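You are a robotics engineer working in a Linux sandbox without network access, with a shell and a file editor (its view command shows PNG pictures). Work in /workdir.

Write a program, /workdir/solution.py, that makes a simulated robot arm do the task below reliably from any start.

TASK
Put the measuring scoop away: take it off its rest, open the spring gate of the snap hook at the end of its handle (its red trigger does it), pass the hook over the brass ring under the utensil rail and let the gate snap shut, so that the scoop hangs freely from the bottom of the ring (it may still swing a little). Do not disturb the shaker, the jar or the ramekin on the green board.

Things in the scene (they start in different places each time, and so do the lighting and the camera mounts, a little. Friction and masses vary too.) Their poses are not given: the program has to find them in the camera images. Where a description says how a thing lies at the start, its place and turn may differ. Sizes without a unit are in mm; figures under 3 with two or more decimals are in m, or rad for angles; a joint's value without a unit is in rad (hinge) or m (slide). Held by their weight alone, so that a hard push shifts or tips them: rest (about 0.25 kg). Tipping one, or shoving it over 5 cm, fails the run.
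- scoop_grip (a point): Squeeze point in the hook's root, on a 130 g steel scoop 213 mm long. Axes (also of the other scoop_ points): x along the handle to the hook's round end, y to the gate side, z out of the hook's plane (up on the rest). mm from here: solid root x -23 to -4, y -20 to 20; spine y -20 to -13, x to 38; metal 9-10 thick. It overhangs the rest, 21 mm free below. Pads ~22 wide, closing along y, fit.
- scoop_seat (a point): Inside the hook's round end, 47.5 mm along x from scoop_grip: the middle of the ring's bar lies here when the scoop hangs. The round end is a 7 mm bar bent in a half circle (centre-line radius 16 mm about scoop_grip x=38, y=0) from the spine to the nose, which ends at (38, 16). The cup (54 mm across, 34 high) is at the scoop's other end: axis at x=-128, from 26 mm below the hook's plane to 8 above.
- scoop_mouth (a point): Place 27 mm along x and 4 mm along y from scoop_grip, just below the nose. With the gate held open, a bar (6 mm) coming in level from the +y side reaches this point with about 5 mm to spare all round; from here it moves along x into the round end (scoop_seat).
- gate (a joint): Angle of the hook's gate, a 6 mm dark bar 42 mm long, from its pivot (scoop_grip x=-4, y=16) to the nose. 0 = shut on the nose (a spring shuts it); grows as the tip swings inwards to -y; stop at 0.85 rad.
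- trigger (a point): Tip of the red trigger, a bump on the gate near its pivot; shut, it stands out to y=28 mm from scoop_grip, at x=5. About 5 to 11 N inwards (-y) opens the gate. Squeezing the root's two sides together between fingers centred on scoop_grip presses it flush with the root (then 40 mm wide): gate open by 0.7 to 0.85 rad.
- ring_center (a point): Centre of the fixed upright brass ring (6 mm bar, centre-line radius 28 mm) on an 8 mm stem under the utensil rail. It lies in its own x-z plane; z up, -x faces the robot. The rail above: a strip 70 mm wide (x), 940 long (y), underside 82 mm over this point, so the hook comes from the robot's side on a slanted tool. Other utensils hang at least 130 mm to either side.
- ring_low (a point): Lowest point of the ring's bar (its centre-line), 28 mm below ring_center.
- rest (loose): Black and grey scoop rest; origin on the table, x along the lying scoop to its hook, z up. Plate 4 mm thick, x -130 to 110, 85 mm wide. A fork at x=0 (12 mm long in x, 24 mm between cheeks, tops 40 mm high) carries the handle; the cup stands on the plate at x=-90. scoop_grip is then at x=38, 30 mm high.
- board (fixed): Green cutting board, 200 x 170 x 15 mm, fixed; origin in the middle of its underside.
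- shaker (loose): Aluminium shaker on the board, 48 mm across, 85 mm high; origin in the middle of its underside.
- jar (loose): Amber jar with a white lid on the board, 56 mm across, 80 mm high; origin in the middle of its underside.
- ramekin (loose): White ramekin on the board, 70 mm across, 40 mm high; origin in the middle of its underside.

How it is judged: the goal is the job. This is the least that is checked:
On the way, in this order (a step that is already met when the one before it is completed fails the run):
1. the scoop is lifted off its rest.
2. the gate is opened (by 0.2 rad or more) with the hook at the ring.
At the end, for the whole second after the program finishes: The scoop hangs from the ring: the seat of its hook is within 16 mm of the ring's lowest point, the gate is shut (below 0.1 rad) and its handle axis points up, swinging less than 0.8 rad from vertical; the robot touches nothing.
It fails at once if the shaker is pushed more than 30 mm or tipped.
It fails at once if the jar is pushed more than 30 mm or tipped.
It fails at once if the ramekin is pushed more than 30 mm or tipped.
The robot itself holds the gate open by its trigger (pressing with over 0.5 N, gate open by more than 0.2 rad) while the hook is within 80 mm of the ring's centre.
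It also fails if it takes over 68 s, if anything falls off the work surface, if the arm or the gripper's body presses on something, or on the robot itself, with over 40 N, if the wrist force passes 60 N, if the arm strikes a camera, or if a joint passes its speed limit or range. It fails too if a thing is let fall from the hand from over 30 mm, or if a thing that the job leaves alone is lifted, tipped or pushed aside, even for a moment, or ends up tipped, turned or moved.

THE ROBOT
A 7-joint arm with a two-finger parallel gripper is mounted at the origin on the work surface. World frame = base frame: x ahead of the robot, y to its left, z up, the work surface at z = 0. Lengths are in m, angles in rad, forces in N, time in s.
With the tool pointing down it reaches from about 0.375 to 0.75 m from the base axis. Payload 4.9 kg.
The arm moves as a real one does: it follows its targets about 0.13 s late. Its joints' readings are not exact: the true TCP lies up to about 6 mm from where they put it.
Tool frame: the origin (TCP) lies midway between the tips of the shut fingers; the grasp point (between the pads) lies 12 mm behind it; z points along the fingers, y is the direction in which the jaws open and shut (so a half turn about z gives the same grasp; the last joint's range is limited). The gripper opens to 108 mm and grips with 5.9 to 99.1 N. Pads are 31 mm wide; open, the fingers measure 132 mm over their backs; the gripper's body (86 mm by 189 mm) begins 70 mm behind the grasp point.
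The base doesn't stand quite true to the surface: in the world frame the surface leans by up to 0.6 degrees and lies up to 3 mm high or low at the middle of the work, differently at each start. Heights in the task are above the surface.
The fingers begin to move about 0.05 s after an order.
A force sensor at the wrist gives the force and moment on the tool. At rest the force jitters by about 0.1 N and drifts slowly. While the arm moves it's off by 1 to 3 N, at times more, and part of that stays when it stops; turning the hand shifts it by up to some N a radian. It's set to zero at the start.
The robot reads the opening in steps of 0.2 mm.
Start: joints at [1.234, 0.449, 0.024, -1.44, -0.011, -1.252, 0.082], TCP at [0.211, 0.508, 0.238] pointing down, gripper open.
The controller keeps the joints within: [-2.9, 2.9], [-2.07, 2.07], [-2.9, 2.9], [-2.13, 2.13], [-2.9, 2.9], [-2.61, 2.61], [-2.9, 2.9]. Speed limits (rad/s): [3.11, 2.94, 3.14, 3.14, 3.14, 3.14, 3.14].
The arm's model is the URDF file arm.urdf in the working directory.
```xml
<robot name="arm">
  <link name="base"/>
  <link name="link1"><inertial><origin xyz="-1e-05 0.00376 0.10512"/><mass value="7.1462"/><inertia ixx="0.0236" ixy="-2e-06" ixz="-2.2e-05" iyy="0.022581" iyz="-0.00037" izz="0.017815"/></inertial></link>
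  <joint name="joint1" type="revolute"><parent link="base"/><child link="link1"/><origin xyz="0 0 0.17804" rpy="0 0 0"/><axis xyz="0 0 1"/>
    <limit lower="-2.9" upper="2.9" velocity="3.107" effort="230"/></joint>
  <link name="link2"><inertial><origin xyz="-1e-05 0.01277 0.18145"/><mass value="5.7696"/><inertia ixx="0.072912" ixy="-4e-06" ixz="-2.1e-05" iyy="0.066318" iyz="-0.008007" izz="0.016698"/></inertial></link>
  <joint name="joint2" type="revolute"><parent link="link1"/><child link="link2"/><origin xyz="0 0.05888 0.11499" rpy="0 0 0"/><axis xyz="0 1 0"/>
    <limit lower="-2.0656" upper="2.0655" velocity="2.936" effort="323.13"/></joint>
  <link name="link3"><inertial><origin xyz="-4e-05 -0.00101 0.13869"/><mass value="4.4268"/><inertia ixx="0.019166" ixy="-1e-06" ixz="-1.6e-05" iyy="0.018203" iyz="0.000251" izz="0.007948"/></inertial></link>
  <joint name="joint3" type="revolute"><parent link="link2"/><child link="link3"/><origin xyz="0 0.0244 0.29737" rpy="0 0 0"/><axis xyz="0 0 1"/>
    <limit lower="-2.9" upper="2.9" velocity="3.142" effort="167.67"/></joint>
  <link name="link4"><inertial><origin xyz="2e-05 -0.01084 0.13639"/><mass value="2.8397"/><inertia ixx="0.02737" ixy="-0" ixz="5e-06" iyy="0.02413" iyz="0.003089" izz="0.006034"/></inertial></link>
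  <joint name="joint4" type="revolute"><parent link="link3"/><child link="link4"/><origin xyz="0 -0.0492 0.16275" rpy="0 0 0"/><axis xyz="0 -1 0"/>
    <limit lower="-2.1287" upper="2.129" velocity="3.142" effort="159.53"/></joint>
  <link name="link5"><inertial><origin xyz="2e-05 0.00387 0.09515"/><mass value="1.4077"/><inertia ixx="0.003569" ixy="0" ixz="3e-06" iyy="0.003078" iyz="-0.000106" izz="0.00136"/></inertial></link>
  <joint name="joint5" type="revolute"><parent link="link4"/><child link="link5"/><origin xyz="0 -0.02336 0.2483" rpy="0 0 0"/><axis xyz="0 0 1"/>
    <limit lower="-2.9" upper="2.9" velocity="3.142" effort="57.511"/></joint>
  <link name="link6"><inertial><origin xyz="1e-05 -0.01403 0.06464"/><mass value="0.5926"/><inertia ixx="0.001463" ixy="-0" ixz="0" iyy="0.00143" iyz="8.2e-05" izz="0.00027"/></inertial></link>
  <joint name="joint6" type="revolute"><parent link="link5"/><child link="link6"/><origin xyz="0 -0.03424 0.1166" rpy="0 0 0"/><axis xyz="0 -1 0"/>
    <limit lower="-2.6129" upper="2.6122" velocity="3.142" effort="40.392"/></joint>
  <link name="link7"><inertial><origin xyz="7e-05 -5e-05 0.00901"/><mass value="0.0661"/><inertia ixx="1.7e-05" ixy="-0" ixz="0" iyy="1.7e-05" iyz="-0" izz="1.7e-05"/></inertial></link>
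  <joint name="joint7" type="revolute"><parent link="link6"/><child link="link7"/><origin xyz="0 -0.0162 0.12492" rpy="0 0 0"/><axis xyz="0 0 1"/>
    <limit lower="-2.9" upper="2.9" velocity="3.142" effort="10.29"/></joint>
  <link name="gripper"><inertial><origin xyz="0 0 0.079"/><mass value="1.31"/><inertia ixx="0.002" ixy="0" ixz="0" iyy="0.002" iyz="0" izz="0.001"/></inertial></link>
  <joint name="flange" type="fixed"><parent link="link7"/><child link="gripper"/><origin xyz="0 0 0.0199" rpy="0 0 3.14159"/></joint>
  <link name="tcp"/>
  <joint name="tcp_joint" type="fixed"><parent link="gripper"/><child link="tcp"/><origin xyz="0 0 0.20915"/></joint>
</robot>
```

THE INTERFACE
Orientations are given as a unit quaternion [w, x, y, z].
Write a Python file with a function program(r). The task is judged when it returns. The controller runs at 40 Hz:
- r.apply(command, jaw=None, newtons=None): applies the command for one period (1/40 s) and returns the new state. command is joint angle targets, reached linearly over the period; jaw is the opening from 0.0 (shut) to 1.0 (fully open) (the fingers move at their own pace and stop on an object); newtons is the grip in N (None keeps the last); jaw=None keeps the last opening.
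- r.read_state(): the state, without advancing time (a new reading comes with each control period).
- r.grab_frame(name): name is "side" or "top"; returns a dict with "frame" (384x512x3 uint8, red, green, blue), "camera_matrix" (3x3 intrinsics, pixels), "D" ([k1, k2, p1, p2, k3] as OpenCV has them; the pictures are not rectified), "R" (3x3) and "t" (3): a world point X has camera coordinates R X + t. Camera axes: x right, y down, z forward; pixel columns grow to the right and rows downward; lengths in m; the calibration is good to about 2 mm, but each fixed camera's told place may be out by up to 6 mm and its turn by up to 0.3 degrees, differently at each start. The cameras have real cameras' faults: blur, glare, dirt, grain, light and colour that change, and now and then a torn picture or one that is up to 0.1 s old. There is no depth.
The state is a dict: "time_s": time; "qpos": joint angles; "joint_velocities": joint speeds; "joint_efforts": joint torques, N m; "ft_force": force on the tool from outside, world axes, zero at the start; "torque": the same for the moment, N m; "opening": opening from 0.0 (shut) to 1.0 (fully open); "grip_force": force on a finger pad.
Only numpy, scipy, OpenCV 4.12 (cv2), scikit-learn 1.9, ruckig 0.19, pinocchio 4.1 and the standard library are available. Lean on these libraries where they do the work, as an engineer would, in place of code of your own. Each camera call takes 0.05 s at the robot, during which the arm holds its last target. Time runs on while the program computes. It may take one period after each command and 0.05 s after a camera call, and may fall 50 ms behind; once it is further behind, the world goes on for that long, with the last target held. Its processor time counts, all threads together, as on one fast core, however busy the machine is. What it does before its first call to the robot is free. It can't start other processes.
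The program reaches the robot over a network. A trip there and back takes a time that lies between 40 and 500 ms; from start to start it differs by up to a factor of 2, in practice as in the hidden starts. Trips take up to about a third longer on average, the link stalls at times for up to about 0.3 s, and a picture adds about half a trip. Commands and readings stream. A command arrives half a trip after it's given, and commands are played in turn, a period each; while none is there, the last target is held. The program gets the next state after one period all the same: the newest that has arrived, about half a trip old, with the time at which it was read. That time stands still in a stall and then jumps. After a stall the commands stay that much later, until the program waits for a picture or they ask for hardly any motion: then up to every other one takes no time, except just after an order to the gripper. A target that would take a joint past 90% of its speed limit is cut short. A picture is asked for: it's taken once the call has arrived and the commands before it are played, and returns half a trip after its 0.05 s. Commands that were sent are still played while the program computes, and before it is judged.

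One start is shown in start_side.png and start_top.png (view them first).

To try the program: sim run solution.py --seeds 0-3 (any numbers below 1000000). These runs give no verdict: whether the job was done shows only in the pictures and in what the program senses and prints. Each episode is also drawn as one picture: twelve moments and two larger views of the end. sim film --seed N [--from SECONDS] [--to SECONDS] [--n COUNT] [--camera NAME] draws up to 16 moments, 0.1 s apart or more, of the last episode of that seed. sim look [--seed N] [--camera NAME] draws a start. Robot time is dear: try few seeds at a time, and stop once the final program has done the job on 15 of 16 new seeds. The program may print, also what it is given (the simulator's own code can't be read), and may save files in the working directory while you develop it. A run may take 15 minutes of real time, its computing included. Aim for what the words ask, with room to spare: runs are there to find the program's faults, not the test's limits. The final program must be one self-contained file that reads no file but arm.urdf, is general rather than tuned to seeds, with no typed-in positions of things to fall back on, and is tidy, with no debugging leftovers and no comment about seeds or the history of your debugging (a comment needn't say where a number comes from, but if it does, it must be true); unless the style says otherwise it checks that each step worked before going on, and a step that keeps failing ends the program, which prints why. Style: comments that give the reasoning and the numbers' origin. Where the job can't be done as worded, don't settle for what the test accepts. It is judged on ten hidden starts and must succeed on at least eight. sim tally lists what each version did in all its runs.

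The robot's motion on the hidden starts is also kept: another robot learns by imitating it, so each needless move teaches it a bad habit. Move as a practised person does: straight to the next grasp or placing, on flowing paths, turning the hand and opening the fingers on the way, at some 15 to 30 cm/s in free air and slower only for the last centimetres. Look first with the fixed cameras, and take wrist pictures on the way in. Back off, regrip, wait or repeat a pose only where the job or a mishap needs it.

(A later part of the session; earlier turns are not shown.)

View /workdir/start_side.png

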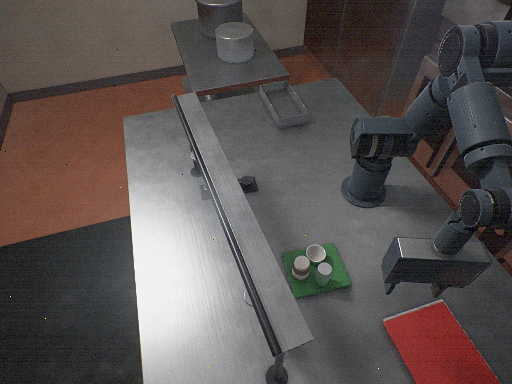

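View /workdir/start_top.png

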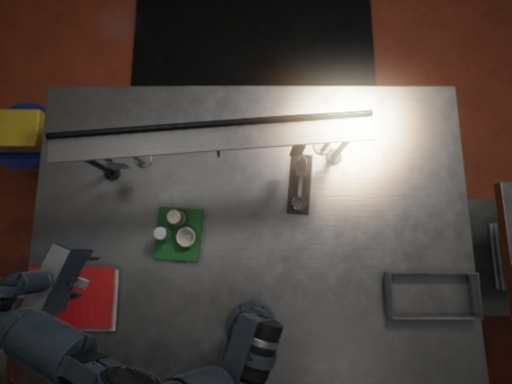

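```bash
cd /workdir/dev; cat > p1_head.py <<'E'
"""Hang the measuring scoop on the brass ring by its snap hook.

The hook's mouth leaves about 5 mm to spare, while cameras and arm may each be out by 6 mm or more. So the
rail, the rest and the gripper's own body are fitted in the same pictures, in one estimate that also holds
the errors of cameras and joints. What counts, the hand's place relative to scoop and ring, then follows.

1. Look with both cameras; find rail, ring, rest and board.
2. Move over the scoop, sight the hand, squeeze the hook's root. That grips it and opens the gate.
3. Carry it beside the ring, sight hand and hook, pass the mouth sideways over the ring's near bar.
4. Grip lightly and draw the hook round to the bottom of the ring, which turns the scoop nearly upright.
5. Open the fingers, so that the gate snaps shut, and withdraw.

Lengths are in m and angles in rad unless a name or a comment says otherwise.
"""
import cv2
import numpy as np
import pinocchio as pin
from scipy.interpolate import BSpline, CubicSpline
from scipy.ndimage import gaussian_filter1d
from scipy.optimize import minimize

cv2.setNumThreads(1)

DT = 1 / 40
EX, EY, EZ = np.eye(3)

# Shape of the rail's stand, in a frame on the table under the middle of the strip, with the ring's axes.
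# The strip's width and the ring's radius are from the task; the rest was fitted to pictures from both
# cameras. Only the ring's place along the rail is not part of the shape.
TUBE_X, TUBE_Z, TUBE_R, TUBE_HALF = 0.045, 0.379, 0.010, 0.473  # black tube along the strip's far edge
POST_X, POST_Y, POST_R = 0.0205, 0.440, 0.0093
FOOT_R, FOOT_Z = 0.0323, 0.003
STRIP_X, STRIP_Z = -0.035, 0.375  # the strip's near edge
RING_Z, RING_R = 0.290, 0.028

# The gripper's box-shaped body in the tool frame, fitted to pictures; LID_Y is where its bright back ends.
BOX_X, BOX_Y, BOX_FRONT, BOX_BACK, LID_Y = 0.026, 0.094, -0.099, -0.209, 0.088

# From the task.
PAD_BACK, PAD_HALF, JAW_MM = 0.012, 0.0155, 108.0
GRIP_ON_REST = np.array([0.038, 0.0, 0.030])
BEND_X, BEND_R = 0.038, 0.016  # centre and radius of the hook's round end


class Failure(Exception):
    """A step that cannot be done or keeps failing; the message says why."""


# ---------------------------------------------------------------- geometry

def pose(xyz=(0, 0, 0), turn=(0, 0, 0)):
    """4x4 pose from a position and a rotation vector."""
    T = np.eye(4)
    T[:3, :3] = pin.exp3(np.asarray(turn, float))
    T[:3, 3] = xyz
    return T


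def place(T, points):
    """Points given in the frame T, seen from outside it."""
    return np.asarray(points) @ T[:3, :3].T + T[:3, 3]


def local(T, points):
    """Points seen from the frame T."""
    return (np.asarray(points) - T[:3, 3]) @ T[:3, :3]


def unit(v):
    return v / np.maximum(np.linalg.norm(v, axis=-1, keepdims=True), 1e-12)


def square_to(v):
    """Unit vectors at right angles to 2D vectors."""
    return unit(v) @ [[0, 1], [-1, 0]]


def blend(a, b, share):
    """The pose a share of the way from a to b."""
    T = pose(a[:3, 3] + share * (b[:3, 3] - a[:3, 3]), share * pin.log3(b[:3, :3] @ a[:3, :3].T))
    T[:3, :3] = T[:3, :3] @ a[:3, :3]
    return T


MODEL = pin.buildModelFromUrdf("arm.urdf")
DATA = MODEL.createData()
TCP = MODEL.getFrameId("tcp")


def link_poses(q):
    """Poses of the seven links (index 0 to 6) and of the tool (index 7)."""
    pin.framesForwardKinematics(MODEL, DATA, q)
    return np.array([DATA.oMi[j].homogeneous for j in range(1, 8)] + [DATA.oMf[TCP].homogeneous])


def tool_pose(q):
    pin.framesForwardKinematics(MODEL, DATA, q)
    return DATA.oMf[TCP].homogeneous


def balls(link, start, end, radius, count):
    """A row of balls, each as (link index, centre in that link, radius)."""
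    return [(link, *p, radius) for p in np.linspace(start, end, count)]


# The arm's bulk. The URDF has no shapes, so the radii were read off pictures.
UPPER_ARM = (balls(1, (0, 0.024, 0.12), (0, 0.024, 0.30), 0.062, 4)
             + balls(2, (0, 0, 0.06), (0, 0, 0.12), 0.060, 2)
             + balls(3, (0, -0.01, 0), (0, 0.09, 0), 0.062, 3))
FOREARM = (balls(3, (0, -0.023, 0.07), (0, -0.023, 0.27), 0.050, 6)
           + [(4, 0, 0.01, 0.07, 0.042)]
           + balls(5, (0, -0.018, 0), (0, 0.020, 0), 0.036, 3)
           + balls(5, (0, 0.055, 0), (0, 0.078, 0), 0.046, 2)  # joint 6's motor, which juts out
           + balls(5, (0, -0.016, 0.04), (0, -0.016, 0.125), 0.031, 5))
ARM = np.array(UPPER_ARM + FOREARM)


def ball_centres(links, body):
    T = links[..., body[:, 0].astype(int), :, :]
    return np.einsum("...nij,nj->...ni", T[..., :3, :3], body[:, 1:4]) + T[..., :3, 3]

E
cat > p2_vision.py <<'E'

# ---------------------------------------------------------------- finding things

class Picture:
    """The mean of some shots from one camera, with its told calibration and the joints at the time."""

    def __init__(self, name, shots, q):
        self.name, self.q = name, q
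        self.K, self.D = np.array(shots[0]["camera_matrix"]), np.array(shots[0]["D"])
        self.told = np.eye(4)
        self.told[:3, :3] = np.array(shots[0]["R"]).T
        self.told[:3, 3] = -self.told[:3, :3] @ shots[0]["t"]
        self.rgb = np.mean([s["frame"] for s in shots], axis=0, dtype=np.float32)
        self.grey = self.rgb.mean(2)
        self.log = np.log(self.grey + 10)  # differences of this don't depend on the exposure

    def project(self, points, camera=None):
        """Pixels of world points. Written out, as cv2.projectPoints also builds a costly Jacobian."""
        p = local(self.told if camera is None else camera, points)
        x, y = p[..., 0] / p[..., 2], p[..., 1] / p[..., 2]
        k1, k2, p1, p2, k3 = self.D
        r2 = x * x + y * y
        radial = 1 + r2 * (k1 + r2 * (k2 + r2 * k3))
        u = x * radial + 2 * p1 * x * y + p2 * (r2 + 2 * x * x)
        v = y * radial + 2 * p2 * x * y + p1 * (r2 + 2 * y * y)
        return np.stack([self.K[0, 0] * u + self.K[0, 2], self.K[1, 1] * v + self.K[1, 2]], -1)

    def plan_view(self, image, corner, cell, shape):
        """The image as it lies on a level plane: rows step along world x, columns along y."""
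        i, j = np.mgrid[:shape[0], :shape[1]]
        return sample(image, self.project(corner + cell * (i[..., None] * EX + j[..., None] * EY)))


def sample(image, pixels):
    flat = pixels.reshape(len(pixels), -1, 2).astype(np.float32)
    out = cv2.remap(image, flat, None, cv2.INTER_LINEAR, borderMode=cv2.BORDER_REPLICATE)
    return out.reshape(pixels.shape[:-1] + image.shape[2:])


def find_rail(pictures):
    """Rough (x, y, yaw) of the rail: its black tube is the one long dark stripe that both cameras
    put in the same place at the tube's height."""
    cell, corner, shape = 0.005, np.array([0.25, -0.85, TUBE_Z]), (160, 340)
    dark = 0
    for p in pictures:
        view = p.plan_view(p.log, corner, cell, shape)
        dark = dark + np.minimum(cv2.morphologyEx(view, cv2.MORPH_BLACKHAT, np.ones((9, 1))), 0.5)
    found = []
    for yaw in np.arange(-0.8, 0.8, 0.01):
        M = cv2.getRotationMatrix2D((shape[1] / 2, shape[0] / 2), -np.degrees(yaw), 1)
        score = cv2.blur(cv2.warpAffine(dark, M, shape[::-1]), (round(2 * TUBE_HALF / cell) | 1, 3),
                         borderType=cv2.BORDER_CONSTANT)
        _, value, _, at = cv2.minMaxLoc(score)
        found.append((value, yaw, cv2.invertAffineTransform(M) @ (*at, 1)))
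    _, yaw, at = max(found)
    return np.r_[corner[:2] + cell * at[::-1] - TUBE_X * np.array([np.cos(yaw), np.sin(yaw)]), yaw]


def find_rest(top):
    """Rough (x, y, yaw) of the rest: within the arm's reach, a dark rim of 240 x 85 mm with lighter table
    all round it. The hook is taken to point away from the robot; the scoop's edges confirm that later."""
    cell, corner, shape = 0.005, np.array([0.15, -0.62, 0.004]), (130, 248)
    view = top.plan_view(top.log, corner, cell, shape)
    view -= cv2.GaussianBlur(view, (0, 0), 20)  # takes out broad glare and shade
    x, y = corner[:2, None, None] + np.mgrid[:shape[0], :shape[1]] * cell
    in_reach = np.uint8((x > 0.22) & (abs(y) < 0.52) & (np.hypot(x, y) > 0.30) & (np.hypot(x, y) < 0.75))
    i, j = (np.mgrid[:61, :61] - 30) * cell
    found = []
    for yaw in np.arange(-np.pi / 2, np.pi / 2, 0.06):
        u, v = i * np.cos(yaw) + j * np.sin(yaw), j * np.cos(yaw) - i * np.sin(yaw)
        outside = np.maximum(abs(u) - 0.120, abs(v) - 0.0425)
        table, rim = (outside > 0.002) & (outside < 0.016), (outside < -0.002) & (outside > -0.014)
        table, rim = np.float32(table / table.sum() / 2), np.float32(rim / rim.sum() / 2)
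        variance = cv2.filter2D(view * view, -1, table + rim) - cv2.filter2D(view, -1, table + rim) ** 2
        score = cv2.filter2D(view, -1, table - rim) / np.sqrt(abs(variance) + 0.003)
        _, value, _, at = cv2.minMaxLoc(score, in_reach)
        found.append((value, yaw, np.array(at)))
    _, yaw, at = max(found)
    # The rest's origin lies 10 mm from the plate's middle towards the hook.
    return np.r_[corner[:2] + cell * at[::-1] + 0.010 * np.array([np.cos(yaw), np.sin(yaw)]), yaw]


def find_ring(scene, pictures):
    """The ring's place along the rail. The rail hides all but a few pixels of it, so slide the visible arc
    along the rail and see where it is yellower than what lies to either side."""
    along = np.arange(-0.12, 0.12, 0.0005)  # further out it would be within 130 mm of a utensil
    angles = np.radians(np.arange(0, 360, 6))
    ring = np.c_[RING_R * np.cos(angles), 0 * angles, RING_Z + RING_R * np.sin(angles)]
    rail, slide = scene.pose_of("rail"), along[:, None, None] * EY
    points = place(rail, ring + slide)
    past_tip = place(rail, (-RING_R - 0.012, 0, RING_Z - 0.015) + slide)
    score = 0
    for p in pictures:
        camera = scene.camera_pose(p)
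        pixels = p.project(points, camera)
        tangent = (np.roll(pixels, -1, 1) - np.roll(pixels, 1, 1)) / 2
        rgb = cv2.GaussianBlur(p.rgb, (0, 0), 0.6)
        rgb /= np.median(sample(rgb, pixels[::8]), axis=(0, 1)) + 10  # the steel around it is grey
        middle, left, right = (sample(rgb, pixels + s * square_to(tangent)) for s in (0, 3.5, -3.5))
        # Taking the lesser of red and green rules out the red trigger and the green board.
        yellow = [c[..., :2].min(-1) - c[..., 2] for c in (middle, left, right)]
        ridge = yellow[0] - np.maximum(yellow[1], yellow[2])
        if p.name == "top":
            # Glare bleaches the colour, but from above the ring is still a dark stub that ends at its tip.
            around = np.minimum(np.minimum(left, right), sample(rgb, p.project(past_tip, camera)))
            ridge += 0.4 * np.maximum(around - middle, -0.05)[..., 2]
        seen = ~scene.hidden(p, points[::20], "ring").repeat(20, 0)
        score = score + (ridge * seen * np.linalg.norm(tangent, axis=-1)).sum(1)
    best = score.argmax()
    apart = abs(along - along[best])
    if score[best] < 0.1 or score[apart > 0.025].max() > 0.7 * score[best]:
        raise Failure("the ring does not stand out under the rail")
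    return np.average(along, weights=np.maximum(score - 0.5 * score[best], 0) * (apart < 0.012))


def find_board(pictures):
    """Pose and half sizes of a rectangle round the green board."""
    cell, corner, shape = 0.005, np.array([0.15, -0.65, 0.015]), (140, 260)
    green = np.zeros(shape, bool)
    for p in pictures:
        r, g, b = np.moveaxis(p.plan_view(cv2.blur(p.rgb, (3, 3)), corner, cell, shape), -1, 0)
        tint = (g - (r + b) / 2) / (g + 10)
        green |= (tint > np.median(tint) + 0.12) & (g > r) & (g > b)
    mask = cv2.morphologyEx(np.uint8(green), cv2.MORPH_OPEN, np.ones((3, 3)))
    mask = cv2.morphologyEx(mask, cv2.MORPH_CLOSE, np.ones((9, 9)))
    contours, _ = cv2.findContours(mask, cv2.RETR_EXTERNAL, cv2.CHAIN_APPROX_SIMPLE)
    if not contours:
        raise Failure("the green board is not to be seen")
    middle, size, angle = cv2.minAreaRect(max(contours, key=cv2.contourArea)[..., ::-1].copy())
    half = np.array(size) * cell / 2
    # What is hidden of its 200 x 170 mm may lie on either side, so a short side grows both ways.
    half += 2 * np.maximum(np.where(half == half.max(), 0.100, 0.085) - half, 0)
    return pose((*(corner[:2] + cell * np.array(middle)), 0), np.radians(angle) * EZ), half


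# ---------------------------------------------------------------- fitting edges
# An outline is a list of short pieces in a thing's own frame, each as (6 points, direction of the lighter
# side, or zero if that depends on the light). eye is the camera's place in the same frame.

def line(a, b, count, lighter=(0, 0, 0)):
    return [(p, np.asarray(lighter, float)) for p in np.linspace(a, b, 6 * count).reshape(count, 6, 3)]


def arc(centre, radius, first_deg, last_deg, count, lighter_outside):
    angles = np.radians(np.linspace(first_deg, last_deg, 6 * count)).reshape(count, 6)
    radial = np.stack([np.cos(angles), np.sin(angles), 0 * angles], -1)
    return [(centre + radius * d, d.mean(0) * (1 if lighter_outside else -1)) for d in radial]


def dark_rod(a, b, radius, count, eye):
    a, b = np.array(a), np.array(b)
    side = unit(np.cross(b - a, eye - a))
    return [piece for s in (side, -side) for piece in line(a + radius * s, b + radius * s, count, s)]


def rail_outline(eye):
    """Tube, posts and feet. The strip is left out, being steel on steel."""
    out = dark_rod((TUBE_X, -0.46, TUBE_Z), (TUBE_X, 0.46, TUBE_Z), TUBE_R, 12, eye)
    for s in (1, -1):
        end = np.array([TUBE_X, s * TUBE_HALF, TUBE_Z])
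        out += line(end - 0.004 * EX, end + 0.004 * EX, 1, s * EY)
        out += dark_rod((POST_X, s * POST_Y, 0.07), (POST_X, s * POST_Y, 0.33), POST_R, 4, eye)
        front = np.degrees(np.arctan2(eye[1] - s * POST_Y, eye[0] - POST_X))  # the post hides the back
        out += arc((POST_X, s * POST_Y, FOOT_Z), FOOT_R, front - 140, front + 140, 7, True)
    return out


def rest_outline(eye):
    out = []
    for s, x in ((1, 0.110), (-1, -0.130)):
        out += line((-0.122, s * 0.0425, 0.002), (0.102, s * 0.0425, 0.002), 5, s * EY)
        out += line((x, -0.036, 0.002), (x, 0.036, 0.002), 3, s * EX)
    return out


def scoop_outline(eye):
    """Root, cup and handle (18 mm wide in the pictures), bright on the black plate."""
    out = line((-0.004, -0.010, 0.003), (-0.004, 0.008, 0.003), 1, -EX)
    out += arc((-0.128, 0, 0.007), 0.027, 45, 315, 6, False)
    for s in (1, -1):
        out += line((-0.095, s * 0.009, 0), (-0.050, s * 0.009, 0), 2, -s * EY)
        out += line((-0.023, s * 0.012, 0), (-0.023, s * 0.017, 0), 1, EX)
    return out


def hand_outline(eye):
    """The silhouette of the gripper's body and the rim of its bright back."""
    box = np.array([[-BOX_X, -BOX_Y, BOX_BACK], [BOX_X, BOX_Y, BOX_FRONT]])
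    facing = np.array([eye < box[0], eye > box[1]])
    out = []
    for axis, count in enumerate((2, 6, 3)):
        u, v = (axis + 1) % 3, (axis + 2) % 3
        for i, j in np.ndindex(2, 2):
            ends = np.zeros((2, 3))
            ends[:, axis] = box[:, axis] + (0.007, -0.007)  # keeps off the corners
            ends[:, u], ends[:, v] = box[i, u], box[j, v]
            if facing[i, u] != facing[j, v]:
                out += line(*ends, count)
            elif facing[i, u] and ends[:, 2].max() == BOX_BACK:
                if axis == 0:
                    ends[:, 1] *= LID_Y / BOX_Y
                out += line(*ends, count)
    return out


OUTLINES = {"rail": rail_outline, "rest": rest_outline, "scoop": scoop_outline, "hand": hand_outline}
# What the hand hides, as boxes in the tool frame: its body, the bracket on its side, its fingers.
HAND_BOXES = np.array([[(-0.030, -0.098, -0.21), (0.030, 0.098, -0.085)],
                       [(-0.062, -0.020, -0.13), (0.000, 0.020, -0.075)],
                       [(-0.019, -0.068, -0.09), (0.019, 0.068, 0.003)]])


def behind_box(T, low, high, eye, points):
    """Does the sight line from eye to each point cross the box, which is given in the frame T?"""
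    eye, points = local(T, eye), local(T, points)
    with np.errstate(divide="ignore", invalid="ignore"):
        a, b = (low - eye) / (points - eye), (high - eye) / (points - eye)
    enter, leave = np.minimum(a, b).max(-1), np.maximum(a, b).min(-1)
    return (enter < leave) & (enter < 1)


class Scene:
    """One least-squares estimate x of all that stands between a pixel and a joint angle."""

    CAMERA = {"top": slice(0, 6), "side": slice(6, 12)}  # shift and turn from the told pose
    TABLE = slice(12, 15)  # height and two leans
    RAIL, REST, SCOOP = slice(15, 18), slice(18, 21), slice(21, 24)  # x, y, yaw; the scoop's on its rest
    JOINTS = slice(24, 31)  # true angle less reading
    HELD = slice(31, 35)  # shift and yaw of the scoop in the fingers
    # Standard deviations beforehand. Those of cameras, table and joints are about half the task's bounds.
    SPREAD = np.r_[([0.003] * 3 + [0.002] * 3) * 2, 0.002, 0.005, 0.005, [0.05] * 6, 0.001, 0.001, 0.01,
                   [0.003] * 7, 0.003, 0.001, 0.002, 0.05]

    def __init__(self, rail, rest):
        self.prior = np.zeros(len(self.SPREAD))
        self.prior[self.RAIL], self.prior[self.REST] = rail, rest
        self.x, self.spread = self.prior.copy(), self.SPREAD
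        self.edges, self.slack = {}, {}
        self.grasp = None  # the tool's intended pose in the held scoop's frame

    def add_look(self, pictures):
        """Give the hand 1 mm and 1 mrad of slack in these pictures, for what joint offsets don't explain."""
        for p in pictures:
            self.slack[p] = slice(len(self.x), len(self.x) + 6)
        self.x, self.prior = np.r_[self.x, [0] * 6], np.r_[self.prior, [0] * 6]
        self.spread = np.r_[self.spread, [0.001] * 6]

    def latest_slack(self):
        return pose(self.x[-6:-3], self.x[-3:])

    def slip(self, x=None):
        """The held scoop's pose in the frame where it was meant to be."""
        held = (self.x if x is None else x)[self.HELD]
        return pose(held[:3], held[3] * EZ)

    def camera_pose(self, picture, x=None):
        error = (self.x if x is None else x)[self.CAMERA[picture.name]]
        return picture.told @ pose(error[:3], error[3:])

    def pose_of(self, thing, picture=None, x=None):
        x = self.x if x is None else x
        if thing == "hand":
            slack = x[self.slack[picture]]
            return tool_pose(picture.q + x[self.JOINTS]) @ pose(slack[:3], slack[3:])
        if thing == "held":
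            return self.pose_of("hand", picture, x) @ np.linalg.inv(self.grasp) @ self.slip(x)
        if thing == "scoop":
            dx, dy, yaw = x[self.SCOOP]
            return self.pose_of("rest", x=x) @ pose(GRIP_ON_REST + (dx, dy, 0), yaw * EZ)
        height, roll, pitch = x[self.TABLE]
        px, py, yaw = x[self.RAIL if thing == "rail" else self.REST]
        middle = 0.55  # of the arm's reach: the table leans about this point
        return pose((middle, 0, height), (roll, pitch, 0)) @ pose((px - middle, py, 0), yaw * EZ)

    def hidden(self, picture, points, thing):
        """Which of a thing's world points lie behind the arm, the hand or the rail?"""
        eye = self.camera_pose(picture)[:3, 3]
        rail, links = self.pose_of("rail"), link_poses(picture.q + self.x[self.JOINTS])
        sight, centres = points - eye, ball_centres(links, ARM) - eye
        along = np.clip(sight @ centres.T / (sight ** 2).sum(-1, keepdims=True), 0, 1)
        miss = np.linalg.norm(along[..., None] * sight[..., None, :] - centres, axis=-1)
        out = (miss < ARM[:, 4] + 0.004).any(-1)
        if thing != "hand":
            for low, high in HAND_BOXES:
                out |= behind_box(links[7], low, high, eye, points)
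        pad = 0.001 if thing == "ring" else 0.006  # of the ring every pixel is needed
        low, high = (STRIP_X - pad, -0.48, STRIP_Z - 0.004), (TUBE_X + TUBE_R + pad, 0.48, STRIP_Z + 0.004)
        return out | (local(rail, points)[..., 2] < STRIP_Z - 0.02) & behind_box(rail, low, high, eye, points)

    def measure(self, picture, thing, reach):
        """Find a thing's edges within reach pixels of where the estimate puts them."""
        self.edges.pop((picture, thing), None)
        T, camera = self.pose_of(thing, picture), self.camera_pose(picture)
        points, lighter = (np.array(a) for a in zip(*OUTLINES[thing](local(T, camera[:3, 3]))))
        pixels = picture.project(place(T, points), camera)
        seen = ((pixels > 4) & (pixels < np.array(picture.grey.shape[::-1]) - 5)).all((1, 2))
        seen &= ~self.hidden(picture, place(T, points[:, [0, -1]]), thing).any(1)
        if not seen.any():
            return
        points, lighter, pixels = points[seen], lighter[seen], pixels[seen]
        normal = square_to(pixels[:, -1] - pixels[:, 0])
        to_light = picture.project(place(T, points[:, 0] + 0.001 * lighter), camera) - pixels[:, 0]
        sign = np.sign(np.round((to_light * normal).sum(1), 6))[:, None]

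        # Slope of the brightness across each piece, in grey levels a pixel, at quarter pixels.
        steps = np.arange(-reach - 1, reach + 1.01, 0.25)
        profile = sample(picture.grey, pixels[:, :, None] + steps[:, None] * normal[:, None, None]).mean(1)
        slope, steps = 4 * gaussian_filter1d(profile, 2.0, order=1, mode="nearest")[:, 4:-4], steps[4:-4]
        slope = np.where(sign == 0, abs(slope), sign * slope)

        # The strongest peak, near ones preferred, refined by a parabola.
        peak = (slope[:, 1:-1] >= slope[:, :-2]) & (slope[:, 1:-1] > slope[:, 2:])
        rank = np.where(peak, slope[:, 1:-1], 0) * np.exp(-0.5 * (steps[1:-1] / reach) ** 2)
        k = rank.argmax(1) + 1
        a, b, c = (slope[np.arange(len(k)), k + d] for d in (-1, 0, 1))
        offset = steps[k] + 0.125 * (a - c) / np.minimum(a - 2 * b + c, -1e-6)
        found, middle = rank.max(1) > 2, points.mean(1)
        pixel = picture.project(place(T, middle), camera) + offset[:, None] * normal
        # Bevels and highlights make the hand's edges about twice as uncertain; faint edges count less.
        sigma = (0.35 if thing == "hand" else 0.18) + 1.2 / np.maximum(b, 1)
        if found.any():
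            self.edges[picture, thing] = middle[found], normal[found], pixel[found], sigma[found]

    def measure_hook(self, picture):
        """Find the held hook's round end within 4 pixels (12 mm) of the estimate; say whether it was seen.
        Polished steel is darker than the table in places and brighter in others, so either counts."""
        T, camera = self.pose_of("held", picture), self.camera_pose(picture)
        angles = np.radians(np.linspace(-80, 85, 20))
        spine = np.linspace((0.022, -BEND_R, 0), (BEND_X, -BEND_R, 0), 4)
        bar = place(T, np.r_[spine, np.c_[BEND_X + BEND_R * np.cos(angles), BEND_R * np.sin(angles), 0 * angles]])
        seen = ~self.hidden(picture, bar, "held")
        if seen.mean() < 0.5:
            return False
        pixels = picture.project(bar, camera)
        across = square_to(np.gradient(pixels, axis=0))[seen]
        steps = np.arange(-4, 4.01, 0.125)
        shifts = np.stack(np.meshgrid(steps, steps), -1).reshape(-1, 2)
        pixels, image = pixels[seen] + shifts[:, None], cv2.GaussianBlur(picture.log, (0, 0), 0.5)
        left, right = (sample(image, pixels + s * across) - sample(image, pixels) for s in (2.2, -2.2))
        ridge = np.where(left * right > 0, np.minimum(abs(left), abs(right)), 0)
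        score = np.sqrt(ridge + 0.01).mean(1)  # the root keeps one highlight from deciding
        shift = shifts[score.argmax()]
        if score.max() - np.median(score) < 0.05 or abs(shift).max() >= 4:
            return False
        middle = np.array([BEND_X * EX] * 2)
        pixel = picture.project(place(T, middle), camera) + shift
        self.edges[picture, "held"] = middle, np.eye(2), pixel, np.full(2, 0.5)
        return True

    def misses(self, key, x):
        """Pixels by which the estimate x misses each edge of one thing in one picture."""
        (picture, thing), (point, normal, pixel, _) = key, self.edges[key]
        expected = picture.project(place(self.pose_of(thing, picture, x), point), self.camera_pose(picture, x))
        return ((expected - pixel) * normal).sum(1)

    def agreeing(self, picture, thing):
        """How many of a thing's edges the estimate meets to 0.7 pixels."""
        return int((abs(self.misses((picture, thing), self.x)) < 0.7).sum()) if (picture, thing) in self.edges else 0

    def linearise(self, key):
        """Misses and their Jacobian, in standard deviations."""
        picture, thing = key
        if thing in ("hand", "held"):
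            own = self.JOINTS, self.slack[picture], self.HELD
        else:
            own = self.TABLE, self.RAIL, self.REST, self.SCOOP
        miss, sigma = self.misses(key, self.x), self.edges[key][3]
        J = np.zeros((len(miss), len(self.x)))
        for i in np.r_[(self.CAMERA[picture.name], *own)]:
            x = self.x.copy()
            x[i] += 1e-5
            J[:, i] = (self.misses(key, x) - miss) / 1e-5
        return miss / sigma, J / sigma[:, None]

    def solve(self, tolerance=1.0):
        """A Gauss-Newton step with ever tighter Cauchy weights: edges that miss by more than tolerance
        standard deviations fade out. The unknowns are so small that one linearisation serves."""
        if not self.edges:
            return
        miss, J = (np.concatenate(a) for a in zip(*map(self.linearise, self.edges)))
        step = np.zeros(len(self.x))
        for scale in tolerance * np.array([4, 2, 1.5, 1, 1, 1]):
            weight = 1 / (1 + ((miss + J @ step) / scale) ** 2)
            H = J.T @ (weight[:, None] * J) + np.diag(self.spread ** -2)
            step = -np.linalg.solve(H, J.T @ (weight * miss) + (self.x - self.prior) / self.spread ** 2)
        self.x += step

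    def fit(self, pictures, things, reaches=(4, 3, 2, 1.5)):
        for reach in reaches:
            for picture in pictures:
                for thing in things:
                    self.measure(picture, thing, reach)
            self.solve()

    def forget(self, *things):
        """Drop the edges of things that may have moved."""
        self.edges = {key: e for key, e in self.edges.items() if key[1] not in things}
E
cat > p3_plan.py <<'E'


# ---------------------------------------------------------------- planning

LIMIT = np.array([2.9, 2.07, 2.9, 2.13, 2.9, 2.61, 2.9]) - 0.02  # the controller's, less a margin
JOINT_AXES = np.array([EZ, EY, EZ, -EY, EZ, -EY, EZ])  # from the URDF


def solve_ik(target, q, weight=np.zeros(7), posture=0.0):
    """Joints near q for a tool pose. The spare freedom draws the weighted joints towards posture."""
    q = q.copy()
    for _ in range(30):
        T = tool_pose(q)
        error = np.r_[target[:3, 3] - T[:3, 3], pin.log3(target[:3, :3] @ T[:3, :3].T)]
        J = pin.computeFrameJacobian(MODEL, DATA, q, TCP, pin.LOCAL_WORLD_ALIGNED)
        step = np.linalg.solve(1e5 * J.T @ J + np.diag(weight + 0.5), 1e5 * J.T @ error + weight * (posture - q))
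        size = abs(step).max()
        q += step * 0.4 / max(size, 0.4)
        if size < 2e-4:
            break
    return q


def posture_for(target, swivel=None):
    """Elbow-up joints for a tool pose, with joint 3 at swivel, or else with joints 3 and 5 both small."""
    q = np.array([np.arctan2(target[1, 3], target[0, 3]), 0.5, 0, -1.7, 0, -0.8, 0])
    if swivel is None:
        return solve_ik(target, q, np.array([0, 0, 1.0, 0, 1.0, 0, 0]))
    q[[0, 2]] += -0.7 * swivel, swivel  # joint 1 turns against joint 3 to keep the hand in place
    return solve_ik(target, q, 20 * np.eye(7)[2], swivel)


def track(targets, q):
    """Joints along a row of tool poses, each time with the least change."""
    path = []
    for target in targets:
        q = solve_ik(target, q)
        path.append(q)
    return np.array(path)


def reachable(targets, path):
    """Does the path meet the poses with 0.015 rad left for the joint offsets that are yet to be found?"""
    return ((abs(path) < LIMIT - 0.015).all()
            and all(abs(tool_pose(q) - T).max() < 1e-3 for T, q in zip(targets, path)))


def hand_balls(jaw):
    """Forearm and gripper. The body is dotted closely on the face that leads towards the rail."""
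    rows = [(7, x, y, z, 0.003) for x, across, along in ((0.024, 9, 5), (0, 2, 3), (-0.024, 5, 2))
            for y in np.linspace(-0.092, 0.092, across) for z in np.linspace(-0.101, -0.207, along)]
    rows.append((7, -0.042, 0, -0.100, 0.024))  # the bracket
    for s in (1, -1):
        rows += balls(7, (0, s * (jaw / 2 + 0.004), -0.016), (0, s * (jaw / 2 + 0.008), -0.070), 0.017, 3)
    return np.array(FOREARM + rows)


def laden_balls(grasp):
    """The same with the scoop in the fingers: hook and handle, then the cup."""
    rows = np.array(balls(7, (BEND_X, 0, 0), (-0.10, 0, 0), 0.02, 6) + [(7, -0.128, 0, -0.009, 0.032)])
    rows[:, 1:4] = local(grasp, rows[:, 1:4])
    return np.vstack([hand_balls(0.04), rows])


class Obstacles:
    """Rounded boxes, as (frame, low corner, high corner, radius). Those of the rail run on behind it and
    above it, so that the way out of them always leads towards the robot."""

    def __init__(self, rail, ring_y, board, board_half):
        self.boxes = [(rail, (STRIP_X, -TUBE_HALF, RING_Z + 0.082), (1, TUBE_HALF, 2), 0),
                      (rail, (0, ring_y, RING_Z), (1, ring_y, RING_Z), RING_R + 0.003),
                      (board, (*-board_half, -1), (*board_half, 0.100), 0)]  # up to the shaker's top
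        self.boxes += [(rail, (POST_X, y, -1), (1, y, 2), POST_R) for y in (POST_Y, -POST_Y)]
        # The utensils are part of the stand; like its shape, their outlines were measured in pictures.
        for y, half in ((0.35, 0.035), (-0.27, 0.025)):  # spatulas
            self.boxes.append((rail, (-0.005, y - half, 0.135), (1, y + half, 2), 0))
        for y in (0.26, -0.36):  # ladles: bowl and handle
            self.boxes.append((rail, (0.015, y, 0.173), (1, y, 0.173), 0.032))
            self.boxes.append((rail, (-0.005, y - 0.008, 0.173), (1, y + 0.008, 2), 0))
        # Free paths also stay above the rest and the scoop on it.
        self.floor = [(rail, (-2, -2, -1), (2, 2, 0.030), 0)]

    def gaps(self, centres, radii, floor):
        """Each ball's gap to the nearest box (negative inside it), and the direction that widens it."""
        best, away = np.full(centres.shape[:-1], np.inf), np.zeros(centres.shape)
        for T, low, high, rounding in self.boxes + (self.floor if floor else []):
            p = local(T, centres) - (np.array(low) + high) / 2
            d = abs(p) - (np.array(high) - low) / 2
            most = np.maximum(np.maximum(d[..., 0], d[..., 1]), d[..., 2])[..., None]
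            out = np.where(most > 0, np.maximum(d, 0), d == most)
            length = np.sqrt(np.einsum("...i,...i", out, out))
            gap = np.where(most[..., 0] > 0, length, most[..., 0]) - radii - rounding
            closer = gap < best
            best[closer] = gap[closer]
            away[closer] = (out[closer] * np.sign(p[closer]) / length[closer, None]) @ T[:3, :3].T
        return best, away

    def clearance(self, path, body):
        centres = ball_centres(np.array([link_poses(q) for q in path]), body)
        return self.gaps(centres, body[:, 4], False)[0].min()


def free_path(first, last, body, obstacles, margin=0.035):
    """A short, smooth joint path that keeps the margin from the obstacles where it can: a cubic B-spline
    whose first and last control points are given and whose five middle ones are optimised."""
    count = len(first) + 5 + len(last)
    spline = BSpline(np.r_[[0] * 3, np.linspace(0, 1, count - 2), [1] * 3], np.eye(count), 3)
    basis = spline(np.linspace(0, 1, 24))
    free = slice(len(first), len(first) + 5)
    control = np.vstack([first, np.linspace(first[-1], last[0], 7)[1:-1], last])
    # The cost sums, with these weights, the squares of joint bends, joint steps, tool steps and shortfalls.
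    bend, stride = np.diff(basis, 2, axis=0), np.diff(basis, axis=0)
    stiffness, directness, caution = 60 * bend.T @ bend + 3 * stride.T @ stride, 30, 60
    body = np.vstack([body, (7, 0, 0, 0, 0)])  # the last ball is the TCP
    moved_by = (body[:, 0] >= np.arange(7)[:, None]).astype(float)

    def cost(x):
        control[free] = x.reshape(-1, 7)
        links = np.array([link_poses(q) for q in basis @ control])
        centres = ball_centres(links, body)
        gap, away = obstacles.gaps(centres, body[:, 4], True)
        short, steps = np.maximum(margin - gap, 0), np.diff(centres[:, -1], axis=0)
        # The gradient by the balls' centres acts like a force; its moments about the joints are wanted.
        force = -caution * short[..., None] * away
        force[1:, -1] += directness * steps
        force[:-1, -1] -= directness * steps
        axes = np.einsum("kjab,jb->kja", links[:, :7, :3, :3], JOINT_AXES)
        moment = moved_by @ np.cross(centres, force) - np.cross(links[:, :7, :3, 3], moved_by @ force)
        gradient = basis.T @ (axes * moment).sum(-1) + stiffness @ control
        value = caution * (short ** 2).sum() + directness * (steps ** 2).sum() + (control * (stiffness @ control)).sum()
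        return value, 2 * gradient[free].ravel()

    bound = np.tile(LIMIT - 0.015, 5)
    ends = obstacles.clearance([first[0], last[-1]], body)
    for _ in range(3):
        result = minimize(cost, control[free].ravel(), jac=True, method="L-BFGS-B", bounds=np.c_[-bound, bound],
                          options=dict(maxfun=40, ftol=1e-4))
        control[free] = result.x.reshape(-1, 7)
        path = spline(np.linspace(0, 1, 80)) @ control
        gap = obstacles.clearance(path, body)
        if gap > min(0.012, ends - 0.002):
            return path
        caution *= 4
    if gap < min(0, ends) - 0.004:
        raise Failure("there is no free path for the arm")
    return path


def timed(path, speed, acceleration=0.6):
    """Joint targets, one a period, that follow a path from rest to rest. speed is the tool's limit in m/s,
    one figure or one a point. A radian of the fastest joint counts as 0.2 m, which at 0.3 m/s keeps the
    joints to about half their speed limits."""
    tool = np.array([tool_pose(q)[:3, 3] for q in path])
    ds = np.maximum(np.linalg.norm(np.diff(tool, axis=0), axis=1), 0.2 * abs(np.diff(path, axis=0)).max(1)) + 1e-7
    v = np.broadcast_to(speed, len(path)).astype(float)
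    v[[0, -1]] = 0
    for i in range(len(ds)):
        v[i + 1] = min(v[i + 1], np.sqrt(v[i] ** 2 + 2 * acceleration * ds[i]))
    for i in reversed(range(len(ds))):
        v[i] = min(v[i], np.sqrt(v[i + 1] ** 2 + 2 * acceleration * ds[i]))
    s, t = np.r_[0, np.cumsum(ds)], np.r_[0, np.cumsum(2 * ds / (v[1:] + v[:-1]))]
    # Blurring the progress over about 0.1 s takes the corners off the acceleration.
    progress = np.interp(np.arange(-3 * DT, t[-1] + 5 * DT, DT), t, s)
    return CubicSpline(s, path)(gaussian_filter1d(progress, 2.0, mode="nearest", truncate=2))
E
cat > p4_task.py <<'E'


# ---------------------------------------------------------------- the job

TRIES = 3
FAST, NEAR, SLOW = 0.30, 0.08, 0.03  # m/s in free air, for the last centimetres, and through the mouth
APPROACH_MM, RELEASE_MM = 72.0, 80.0  # root and trigger are 48 mm wide; the cup, which swings, 54
FIRM_N = 45.0
LIGHT_N = 14.0  # just over the trigger's 11 N: the gate stays open, but the scoop can turn in the pads
HOVER = 0.038  # lifts the fingertips, and later the cup, over the rest's 40 mm fork

# The pads' front edge, along the scoop from its grip point. It lies far enough past the trigger's tip,
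# which swings from 5 to 11 mm, and leaves the ring's 6 mm bar a gap of 18 mm up to the nose.
PAD_FRONT = 0.0165
# The trigger's tip sticks to its pad as it swings those 6 mm, and so levers the scoop round. Met with the
# hand turned by this angle about the far pad's front edge, the root ends up flush between the pads.
PRE_TURN = np.radians(7)
NOSE_X = 0.0345  # the nose's near side: 38 mm less half the 7 mm bar
BESIDE = (0.045, 0.052)  # the ring's bar in the hook's plane before hooking; the top camera sees both
INSIDE = (0.043, 0.0)  # and after it: clear of the gate's sweep, 4.5 mm short of the seat
# From the ring's centre to the grip point while the scoop is turned. At 75.5 mm (28 + 47.5) the hook would
# be taut and drag the scoop out of the pads; 1.5 mm less leaves it lagging by about 8 degrees.
TURN_RADIUS = 0.074


def grasp_for(lean):
    """The tool's pose in the scoop's frame, the hand leaning back over the handle. A leaning pad's front
    corner rises, so it goes up to 2.5 mm deeper to keep the trigger covered."""
    middle = PAD_FRONT - PAD_HALF / np.cos(lean), 0, -0.004 * np.sin(lean)
    return pose(middle, (np.pi - lean) * EY) @ pose(PAD_BACK * EZ, np.pi * EZ)


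def below(radius, angle):
    """A place in the ring's plane, by its angle below the level on the robot's side."""
    return -radius * np.array([np.cos(angle), 0, np.sin(angle)])


def last_angle(slant):
    """How far round the ring the grip point goes. At 45 degrees past the tool's slant from the vertical
    the gripper's body is still about 10 mm from the ring."""
    return min(slant + np.radians(45), np.radians(88))


class Robot:
    """Streams joint targets, watches the wrist force and takes pictures."""

    def __init__(self, r):
        self.r = r
        self.state = r.read_state()
        self.q = np.array(self.state["qpos"])
        self.trail = [self.q]

    def step(self, q, jaw_mm=None, newtons=None):
        self.q = q
        self.trail.append(q)
        self.state = self.r.apply(q, jaw=None if jaw_mm is None else jaw_mm / JAW_MM, newtons=newtons)

    def move(self, path, speed, limit, jaw_mm=None, newtons=None):
        """Follow a joint path; stop and return False if the force changes by more than limit newtons."""
        before = self.force()
        for q in timed(path, speed):
            self.step(q, jaw_mm, newtons)
            jaw_mm = newtons = None
            if np.linalg.norm(self.force() - before) > limit:
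                return False
        return True

    def back_out(self, mark):
        """Go back the way the arm came, to where it was when the trail had this length."""
        for q in self.trail[mark - 1:][::-1]:
            self.step(q)

    def wait_for(self, done, seconds):
        for _ in range(round(seconds / DT)):
            if done():
                return True
            self.step(self.q)
        return False

    def settle(self):
        """The arm follows late and its readings come later still."""
        self.wait_for(lambda: abs(self.state["qpos"] - self.q).max() < 0.002
                      and abs(self.state["joint_velocities"]).max() < 0.02, 1.0)

    def force(self):
        return np.array(self.state["ft_force"])

    def opening_mm(self):
        return self.state["opening"] * JAW_MM

    def grips_root(self):
        """The root is 40 mm wide; an unpressed trigger would make it 48."""
        return self.state["grip_force"] > 0.7 * FIRM_N and 37 < self.opening_mm() < 43

    def look(self, top_shots=1):
        shots = {name: [self.r.grab_frame(name) for _ in range(n)] for name, n in (("top", top_shots), ("side", 1))}
        self.state = self.r.read_state()
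        return [Picture(name, s, np.array(self.state["qpos"])) for name, s in shots.items()]


class Job:
    def __init__(self, r):
        self.robot = Robot(r)

    # ---- where the hand is and where it should be

    def here(self):
        """The true tool pose at the present target."""
        return tool_pose(self.robot.q + self.scene.x[Scene.JOINTS]) @ self.scene.latest_slack()

    def joints(self, targets, near):
        """Joint targets, starting near the given ones, that put the true tool at these poses."""
        offset, undo = self.scene.x[Scene.JOINTS], np.linalg.inv(self.scene.latest_slack())
        return track([T @ undo for T in targets], near + offset) - offset

    def path_along(self, targets, fade=0.5):
        """Joint path along poses. The hand's miss of the first is made good over the first share of them."""
        miss = np.linalg.inv(targets[0]) @ self.here()
        shares = np.minimum(np.linspace(0, 1 / fade, len(targets)), 1)
        return self.joints([T @ blend(miss, np.eye(4), s) for T, s in zip(targets, shares)], self.robot.q)

    def at_scoop(self, lean, squeezed, raised=0.0, back=0.0):
        """Tool pose at the lying scoop, from first touch (squeezed = 0) to the trigger flush (1), and from
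        there (raised = 0) to the hover (1). The way rises first and only then draws back, to clear the fork."""
        edge, left = np.array([PAD_FRONT, -0.020, 0]), 1 - squeezed
        # At first touch the fingers are centred between spine and trigger, 4.4 mm to the trigger's side.
        turn = pose(edge, left * PRE_TURN * EZ) @ pose(left * 0.0044 * EY - edge)
        return self.scene.pose_of("scoop") @ pose((-back * raised ** 2, 0, HOVER * raised)) @ turn @ grasp_for(lean)

    def at_ring(self, point, where, slant):
        """Slanted tool pose that puts a point (x, y) of the held hook at a place in the ring's frame."""
        point = place(self.scene.slip(), (*point, 0))
        ring = self.scene.pose_of("rail") @ pose((0, self.ring_y, RING_Z))
        return ring @ pose(where, (self.lean - slant) * EY) @ pose(-point) @ grasp_for(self.lean)

    def bar_at(self, point, slant):
        """Tool pose at which the ring's near bar crosses the hook's plane squarely at point."""
        return self.at_ring(point, below(RING_R, slant - self.lean), slant)

    def withdrawn(self, tool, share=1.0):
        """Back and up from the hanging scoop; mostly up, as the elbow is folded near its limit."""
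        return pose(share * self.scene.pose_of("rail")[:3, :3] @ (-0.035, 0, 0.055)) @ tool

    # ---- looking and choosing

    def survey(self):
        for left in reversed(range(TRIES)):
            try:
                self.read_scene(self.robot.look(top_shots=2))  # two, as the ring is faint in the grain
                break
            except Failure:
                if not left:
                    raise
        self.choose_grasp()
        self.choose_slant()

    def read_scene(self, pictures):
        top = pictures[0]
        self.scene = scene = Scene(find_rail(pictures), find_rest(top))
        scene.fit(pictures, ("rail", "rest", "scoop"))
        # Each count is about two fifths of what the top camera shows of the thing when little is hidden.
        for thing, needed in (("rail", 16), ("rest", 6), ("scoop", 5)):
            if scene.agreeing(top, thing) < needed:
                raise Failure(f"the {thing} is not to be seen")
        scene.add_look(pictures)
        scene.fit(pictures, ("hand",))
        self.first_pictures = pictures
        self.ring_y = find_ring(scene, pictures)
        self.obstacles = Obstacles(scene.pose_of("rail"), self.ring_y, *find_board(pictures))

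    def choose_grasp(self):
        """Straight down if there is room. Near the rail the hand leans back (by at most 40 degrees, beyond
        which its bracket meets the scoop), and where that is not enough the elbow swings aside."""
        body, options = hand_balls(APPROACH_MM / 1000), []
        for swivel in (None, 0.0, -0.3, 0.3, -0.6, 0.6, -0.9, 0.9):
            for lean in np.radians(np.arange(0, 41, 4)):
                start = posture_for(self.at_scoop(lean, 0, 1), swivel)
                for back in {0.0, HOVER * np.tan(lean)}:
                    poses = [self.at_scoop(lean, *stage, back)
                             for stage in ((0, 1), (0, 0.5), (0, 0), (1, 0), (1, 0.5), (1, 1))]
                    path = track(poses, start)
                    # Near the wrist's straight pose these small moves would take large joint steps.
                    if reachable(poses, path) and abs(np.diff(path, axis=0)).max() < 0.3:
                        gap = self.obstacles.clearance(path, body)
                        # 25 mm is room enough. A radian of lean or of wrist roll is worth a few mm.
                        merit = min(gap, 0.025) - 0.006 * lean - 0.003 * abs(start[4])
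                        options.append((merit, gap, lean, back, path[0]))
                if options and options[-1][1] > 0.025:
                    break
            if options and max(o[1] for o in options) > 0.018:
                break
        if options:
            _, gap, self.lean, self.back, self.hover_q = max(options, key=lambda o: o[0])
        if not options or gap < -0.004:  # within what the model is good to, the force guard decides
            raise Failure("the hand cannot get at the scoop: it lies too close to the rail")

    def choose_slant(self):
        """The more the tool slants at the ring, the more upright the scoop is let go. The elbow's fold
        limits it, and beyond some 45 degrees the wrist would have to pass its straight pose."""
        for slant in np.radians(np.arange(44, 15, -2)):
            low = self.at_ring((0, 0), below(TURN_RADIUS + 0.004, last_angle(slant)), slant)
            poses = [self.bar_at(BESIDE, slant), self.bar_at(INSIDE, slant), low, self.withdrawn(low)]
            path = track(poses, posture_for(poses[0]))
            if reachable(poses, path) and abs(path[:, 2]).max() < 0.45:
                self.slant, self.beside_q = slant, path[0]
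                return
        raise Failure("the ring is out of the arm's reach")

    def sight_hand(self):
        """Bring the hand's place into the estimate. Where the rail and the arm hide it, the joint offsets
        known so far have to do."""
        self.robot.settle()
        pictures = self.robot.look()
        self.scene.add_look(pictures)
        self.scene.fit(pictures, ("hand",), (3, 2, 1.5))
        return pictures

    def sight_hook(self):
        """Find how the scoop lies in the fingers. If the hook can't be made out it is taken to lie as meant;
        the wrist force will tell otherwise."""
        for _ in range(2):
            self.scene.forget("held")
            if self.scene.measure_hook(self.sight_hand()[0]):
                self.scene.solve(tolerance=3.0)
                # Outside these bounds the pad is off the trigger's tip, or leaves the bar no room.
                if 0.008 < self.pad_edge() < NOSE_X - 0.008:
                    break
        else:
            self.scene.forget("held")
            self.scene.solve()
        self.ring_y = find_ring(self.scene, self.first_pictures)  # again, as the estimate has moved

    def pad_edge(self):
        """Where along the hook the pad on the gate's side ends."""
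        return local(self.scene.slip(), (PAD_FRONT, 0.022, 0))[0]

    # ---- the steps

    def reach(self):
        goal = self.joints([self.at_scoop(self.lean, 0, 1, self.back)], self.hover_q)
        path = free_path([self.robot.q], goal, hand_balls(APPROACH_MM / 1000), self.obstacles)
        if not self.robot.move(path, FAST, 25, APPROACH_MM, FIRM_N):
            raise Failure("the arm struck something on its way to the scoop")

    def pick(self):
        robot = self.robot
        for attempt in range(TRIES):
            pictures, mark = self.sight_hand(), len(robot.trail)
            if attempt and self.scene.edges:  # the last try may have shifted the rest
                self.scene.forget("rest", "scoop")
                self.scene.prior[Scene.REST] = self.scene.x[Scene.REST]
                self.scene.fit(pictures, ("rest", "scoop"))
            down = [self.at_scoop(self.lean, 0, raised, self.back) for raised in np.linspace(1, 0, 13)]
            if not robot.move(self.path_along(down), NEAR, 12):
                why = "the hand strikes something on its way down to the scoop"
            elif not self.squeeze():
                why = f"the fingers stop at {robot.opening_mm():.0f} mm, not on the hook's 40 mm root"
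                robot.step(robot.q, APPROACH_MM)
                robot.wait_for(lambda: robot.opening_mm() > APPROACH_MM - 5, 1.5)
            else:
                self.scene.grasp = grasp_for(self.lean)
                return
            robot.back_out(mark)
        raise Failure(why)

    def squeeze(self):
        """Shut the fingers, slowly over the trigger's travel (49 to 40 mm), and turn the hand back in step,
        so that the scoop lies still. The arm answers three periods later than the fingers, so it leads."""
        jaws = np.r_[np.linspace(APPROACH_MM, 51, 9), np.linspace(50, 36, 18)]
        squeezed = np.clip((49 - np.r_[jaws[3:], [0] * 3]) / 9, 0, 1)
        for q, jaw in zip(self.joints([self.at_scoop(self.lean, s) for s in squeezed], self.robot.q), jaws):
            self.robot.step(q, jaw)
        self.robot.step(self.robot.q, 0.0)
        return self.robot.wait_for(self.robot.grips_root, 1.5)

    def carry(self):
        lift = self.path_along([self.at_scoop(self.lean, 1, raised, self.back) for raised in np.linspace(0, 1, 7)])
        onward = np.clip(lift[-1] + (lift[-1] - lift[-2]), -LIMIT, LIMIT)  # so that the lift flows into the path
        goal = self.joints([self.bar_at(BESIDE, self.slant)], self.beside_q)
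        path = free_path([lift[-1], onward], goal, laden_balls(self.scene.grasp), self.obstacles, 0.030)
        if not self.robot.move(np.vstack([lift[:-1], path]), np.r_[np.linspace(0.06, 0.15, 6), [FAST] * len(path)], 25):
            raise Failure("the arm struck something on its way to the ring")

    def hang(self):
        robot, nudge = self.robot, 0.0
        for _ in range(TRIES):
            self.sight_hook()
            if not robot.grips_root():
                raise Failure("the scoop has slipped from the fingers")
            mark = len(robot.trail)
            struck_at = self.thread(nudge)
            if struck_at is not None:
                # The finger's back (y = 32 mm) is met well before the nose (y = 20): aim further from it.
                nudge += 0.003 if struck_at > 0.026 else -0.003
                why = "the hook keeps striking the ring"
            elif not self.turn_upright():
                why = "the ring does not take the hook's pull, so the hook is not on it"
                robot.step(robot.q, newtons=FIRM_N)
            else:
                return
            robot.back_out(mark)
        raise Failure(why)

    def thread(self, nudge):
        """Lead the bar in midway between pad and nose, then round the nose into the hook's end. Returns
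        None, or how far to the gate's side (y) the bar was when it was struck."""
        x = (self.pad_edge() + NOSE_X) / 2 + nudge
        way = [BESIDE, (x + 0.004, 0.042), (x, 0.029), (x + 0.0005, 0.016), (x / 2 + 0.016, 0.0065), (0.036, 0.002), INSIDE]
        s = np.linspace(0, 6, 31)
        bar = CubicSpline(np.arange(7), way)(s)
        path = self.path_along([self.bar_at(point, self.slant) for point in bar], fade=0.2)
        # 8 N is well above the force sensor's error in motion and is reached within about 1.5 mm.
        if self.robot.move(path, np.interp(s, (0.8, 1.8), (NEAR, SLOW)), 8):
            return None
        y = bar[np.linalg.norm(path - self.robot.state["qpos"], axis=1).argmin(), 1]
        return y if y > 0.008 else None  # past the nose it is the inside of the hook that touches

    def turn_upright(self):
        """Draw the grip point down round the ring. The hook's end rides on the inside of the ring, which
        turns the scoop in the lightly shut pads. Returns whether the ring was felt to bear on the hook."""
        robot, free = self.robot, self.robot.force()
        first, last = self.slant - self.lean, last_angle(self.slant)
        places = zip(np.linspace(RING_R + INSIDE[0], TURN_RADIUS, 25), np.linspace(first, last, 25))
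        path = self.path_along([self.at_ring((0, 0), below(*p), self.slant) for p in places])
        if not robot.move(path, 0.06, 25, newtons=LIGHT_N):
            raise Failure("the scoop jammed while being turned on the ring")

        def borne():
            return (robot.force() - free)[2] > 1.5  # more than the scoop's own 1.3 N

        # Smooth pads let the scoop turn by its own weight; then the hook has to be drawn taut to be felt.
        for extra in np.r_[np.zeros(12), np.linspace(0, 0.008, 32), [0.008] * 12]:
            if borne():
                return True
            taut = self.at_ring((0, 0), below(TURN_RADIUS + extra, last), self.slant)
            robot.step(self.joints([taut], robot.q)[0])
        return False

    def release(self):
        robot = self.robot
        robot.wait_for(lambda: abs(robot.state["qpos"] - robot.q).max() < 0.01, 0.5)
        robot.step(robot.q, RELEASE_MM)
        if not robot.wait_for(lambda: robot.opening_mm() > 58, 2.0):
            raise Failure("the fingers do not open")
        if not robot.move(self.path_along([self.withdrawn(self.here(), s) for s in np.linspace(0, 1, 12)]), 0.15, 10):
            raise Failure("the hand caught on the scoop or the ring as it withdrew")
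        robot.settle()


def program(r):
    job = Job(r)
    try:
        job.survey()
        job.reach()
        job.pick()
        job.carry()
        job.hang()
        job.release()
    except Failure as why:
        print("Stopped:", why)
    else:
        print("The scoop hangs on the ring.")
E
sed -i 's/if attempt and self.scene.edges:/if attempt:/' p4_task.py
cat > base.py <<'E'
import os,sys,time,pickle,glob; os.chdir('/workdir')
exec(''.join(open(f'dev/{n}.py').read() for n in ('p1_head','p2_vision','p3_plan','p4_task')))
np.set_printoptions(precision=2,suppress=True,linewidth=200)
Q0=np.array([1.2342,0.44993,0.02435,-1.4405,-0.01105,-1.25233,0.0816])
def save(n,im): cv2.imwrite('/workdir/pics/'+n+'.png',np.ascontiguousarray(im[...,::-1]))
E
cat > fake.py <<'E'
exec(open('/workdir/dev/base.py').read())
Job.sight_hand=lambda s:s.first_pictures; Scene.measure_hook=lambda s,p:1
class Fake:
    def __init__(s,seed): s.d=pickle.load(open(f'data/s{seed}.pkl','rb')); s.q=Q0; s.o=1; s.log=[Q0]; s.f=0
    def read_state(s): return dict(qpos=s.q,joint_velocities=np.zeros(7),ft_force=s.f*EZ,opening=s.o,grip_force=50,time_s=len(s.log)*DT)
    def apply(s,q,jaw=None,newtons=None):
        s.q=np.array(q); s.log.append(s.q)
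        if newtons==LIGHT_N: s.f=3
        if jaw is not None: s.o=max(jaw,40/108)
        return s.read_state()
    def grab_frame(s,n): return s.d[n][0]
for seed in list(map(int,sys.argv[1:])) or sorted(int(f[6:-4]) for f in glob.glob('data/s*.pkl')):
    r=Fake(seed); j=Job(r); o=f'{seed}: '
    for n in ('survey','reach','pick','carry','hang','release'):
        i=len(r.log); t0=time.time()
        try: getattr(j,n)()
        except Failure as e: o+=str(e); break
        t=time.time()-t0
        if n=='survey': o+=f'cpu {t:.2f} lean {np.degrees(j.lean):.0f} b{j.back*1e3:.0f} slant {np.degrees(j.slant):.0f}|'; continue
        Q=np.array(r.log[i-1:]); P=np.array([tool_pose(q)[:3,3] for q in Q]); L=np.linalg.norm(np.diff(P,axis=0),axis=1)
        body=laden_balls(j.scene.grasp) if n=='carry' else hand_balls(.072 if n in('reach','pick','release') else .04)
        if n=='hang': del j.obstacles.boxes[1]
        o+=f' {n} {len(Q)*DT:.1f}s'+(f' cpu{t:.2f} L{L.sum()/np.linalg.norm(P[0]-P[-1]):.2f}' if n in('reach','carry') else '')+f' c{j.obstacles.clearance(Q+j.scene.x[Scene.JOINTS],body)*1e3:.0f} w{abs(np.diff(Q,axis=0)).max()/DT:.1f}|'
    print(o,abs(np.array(r.log)).max(0)[2:])
E
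python fake.py
```

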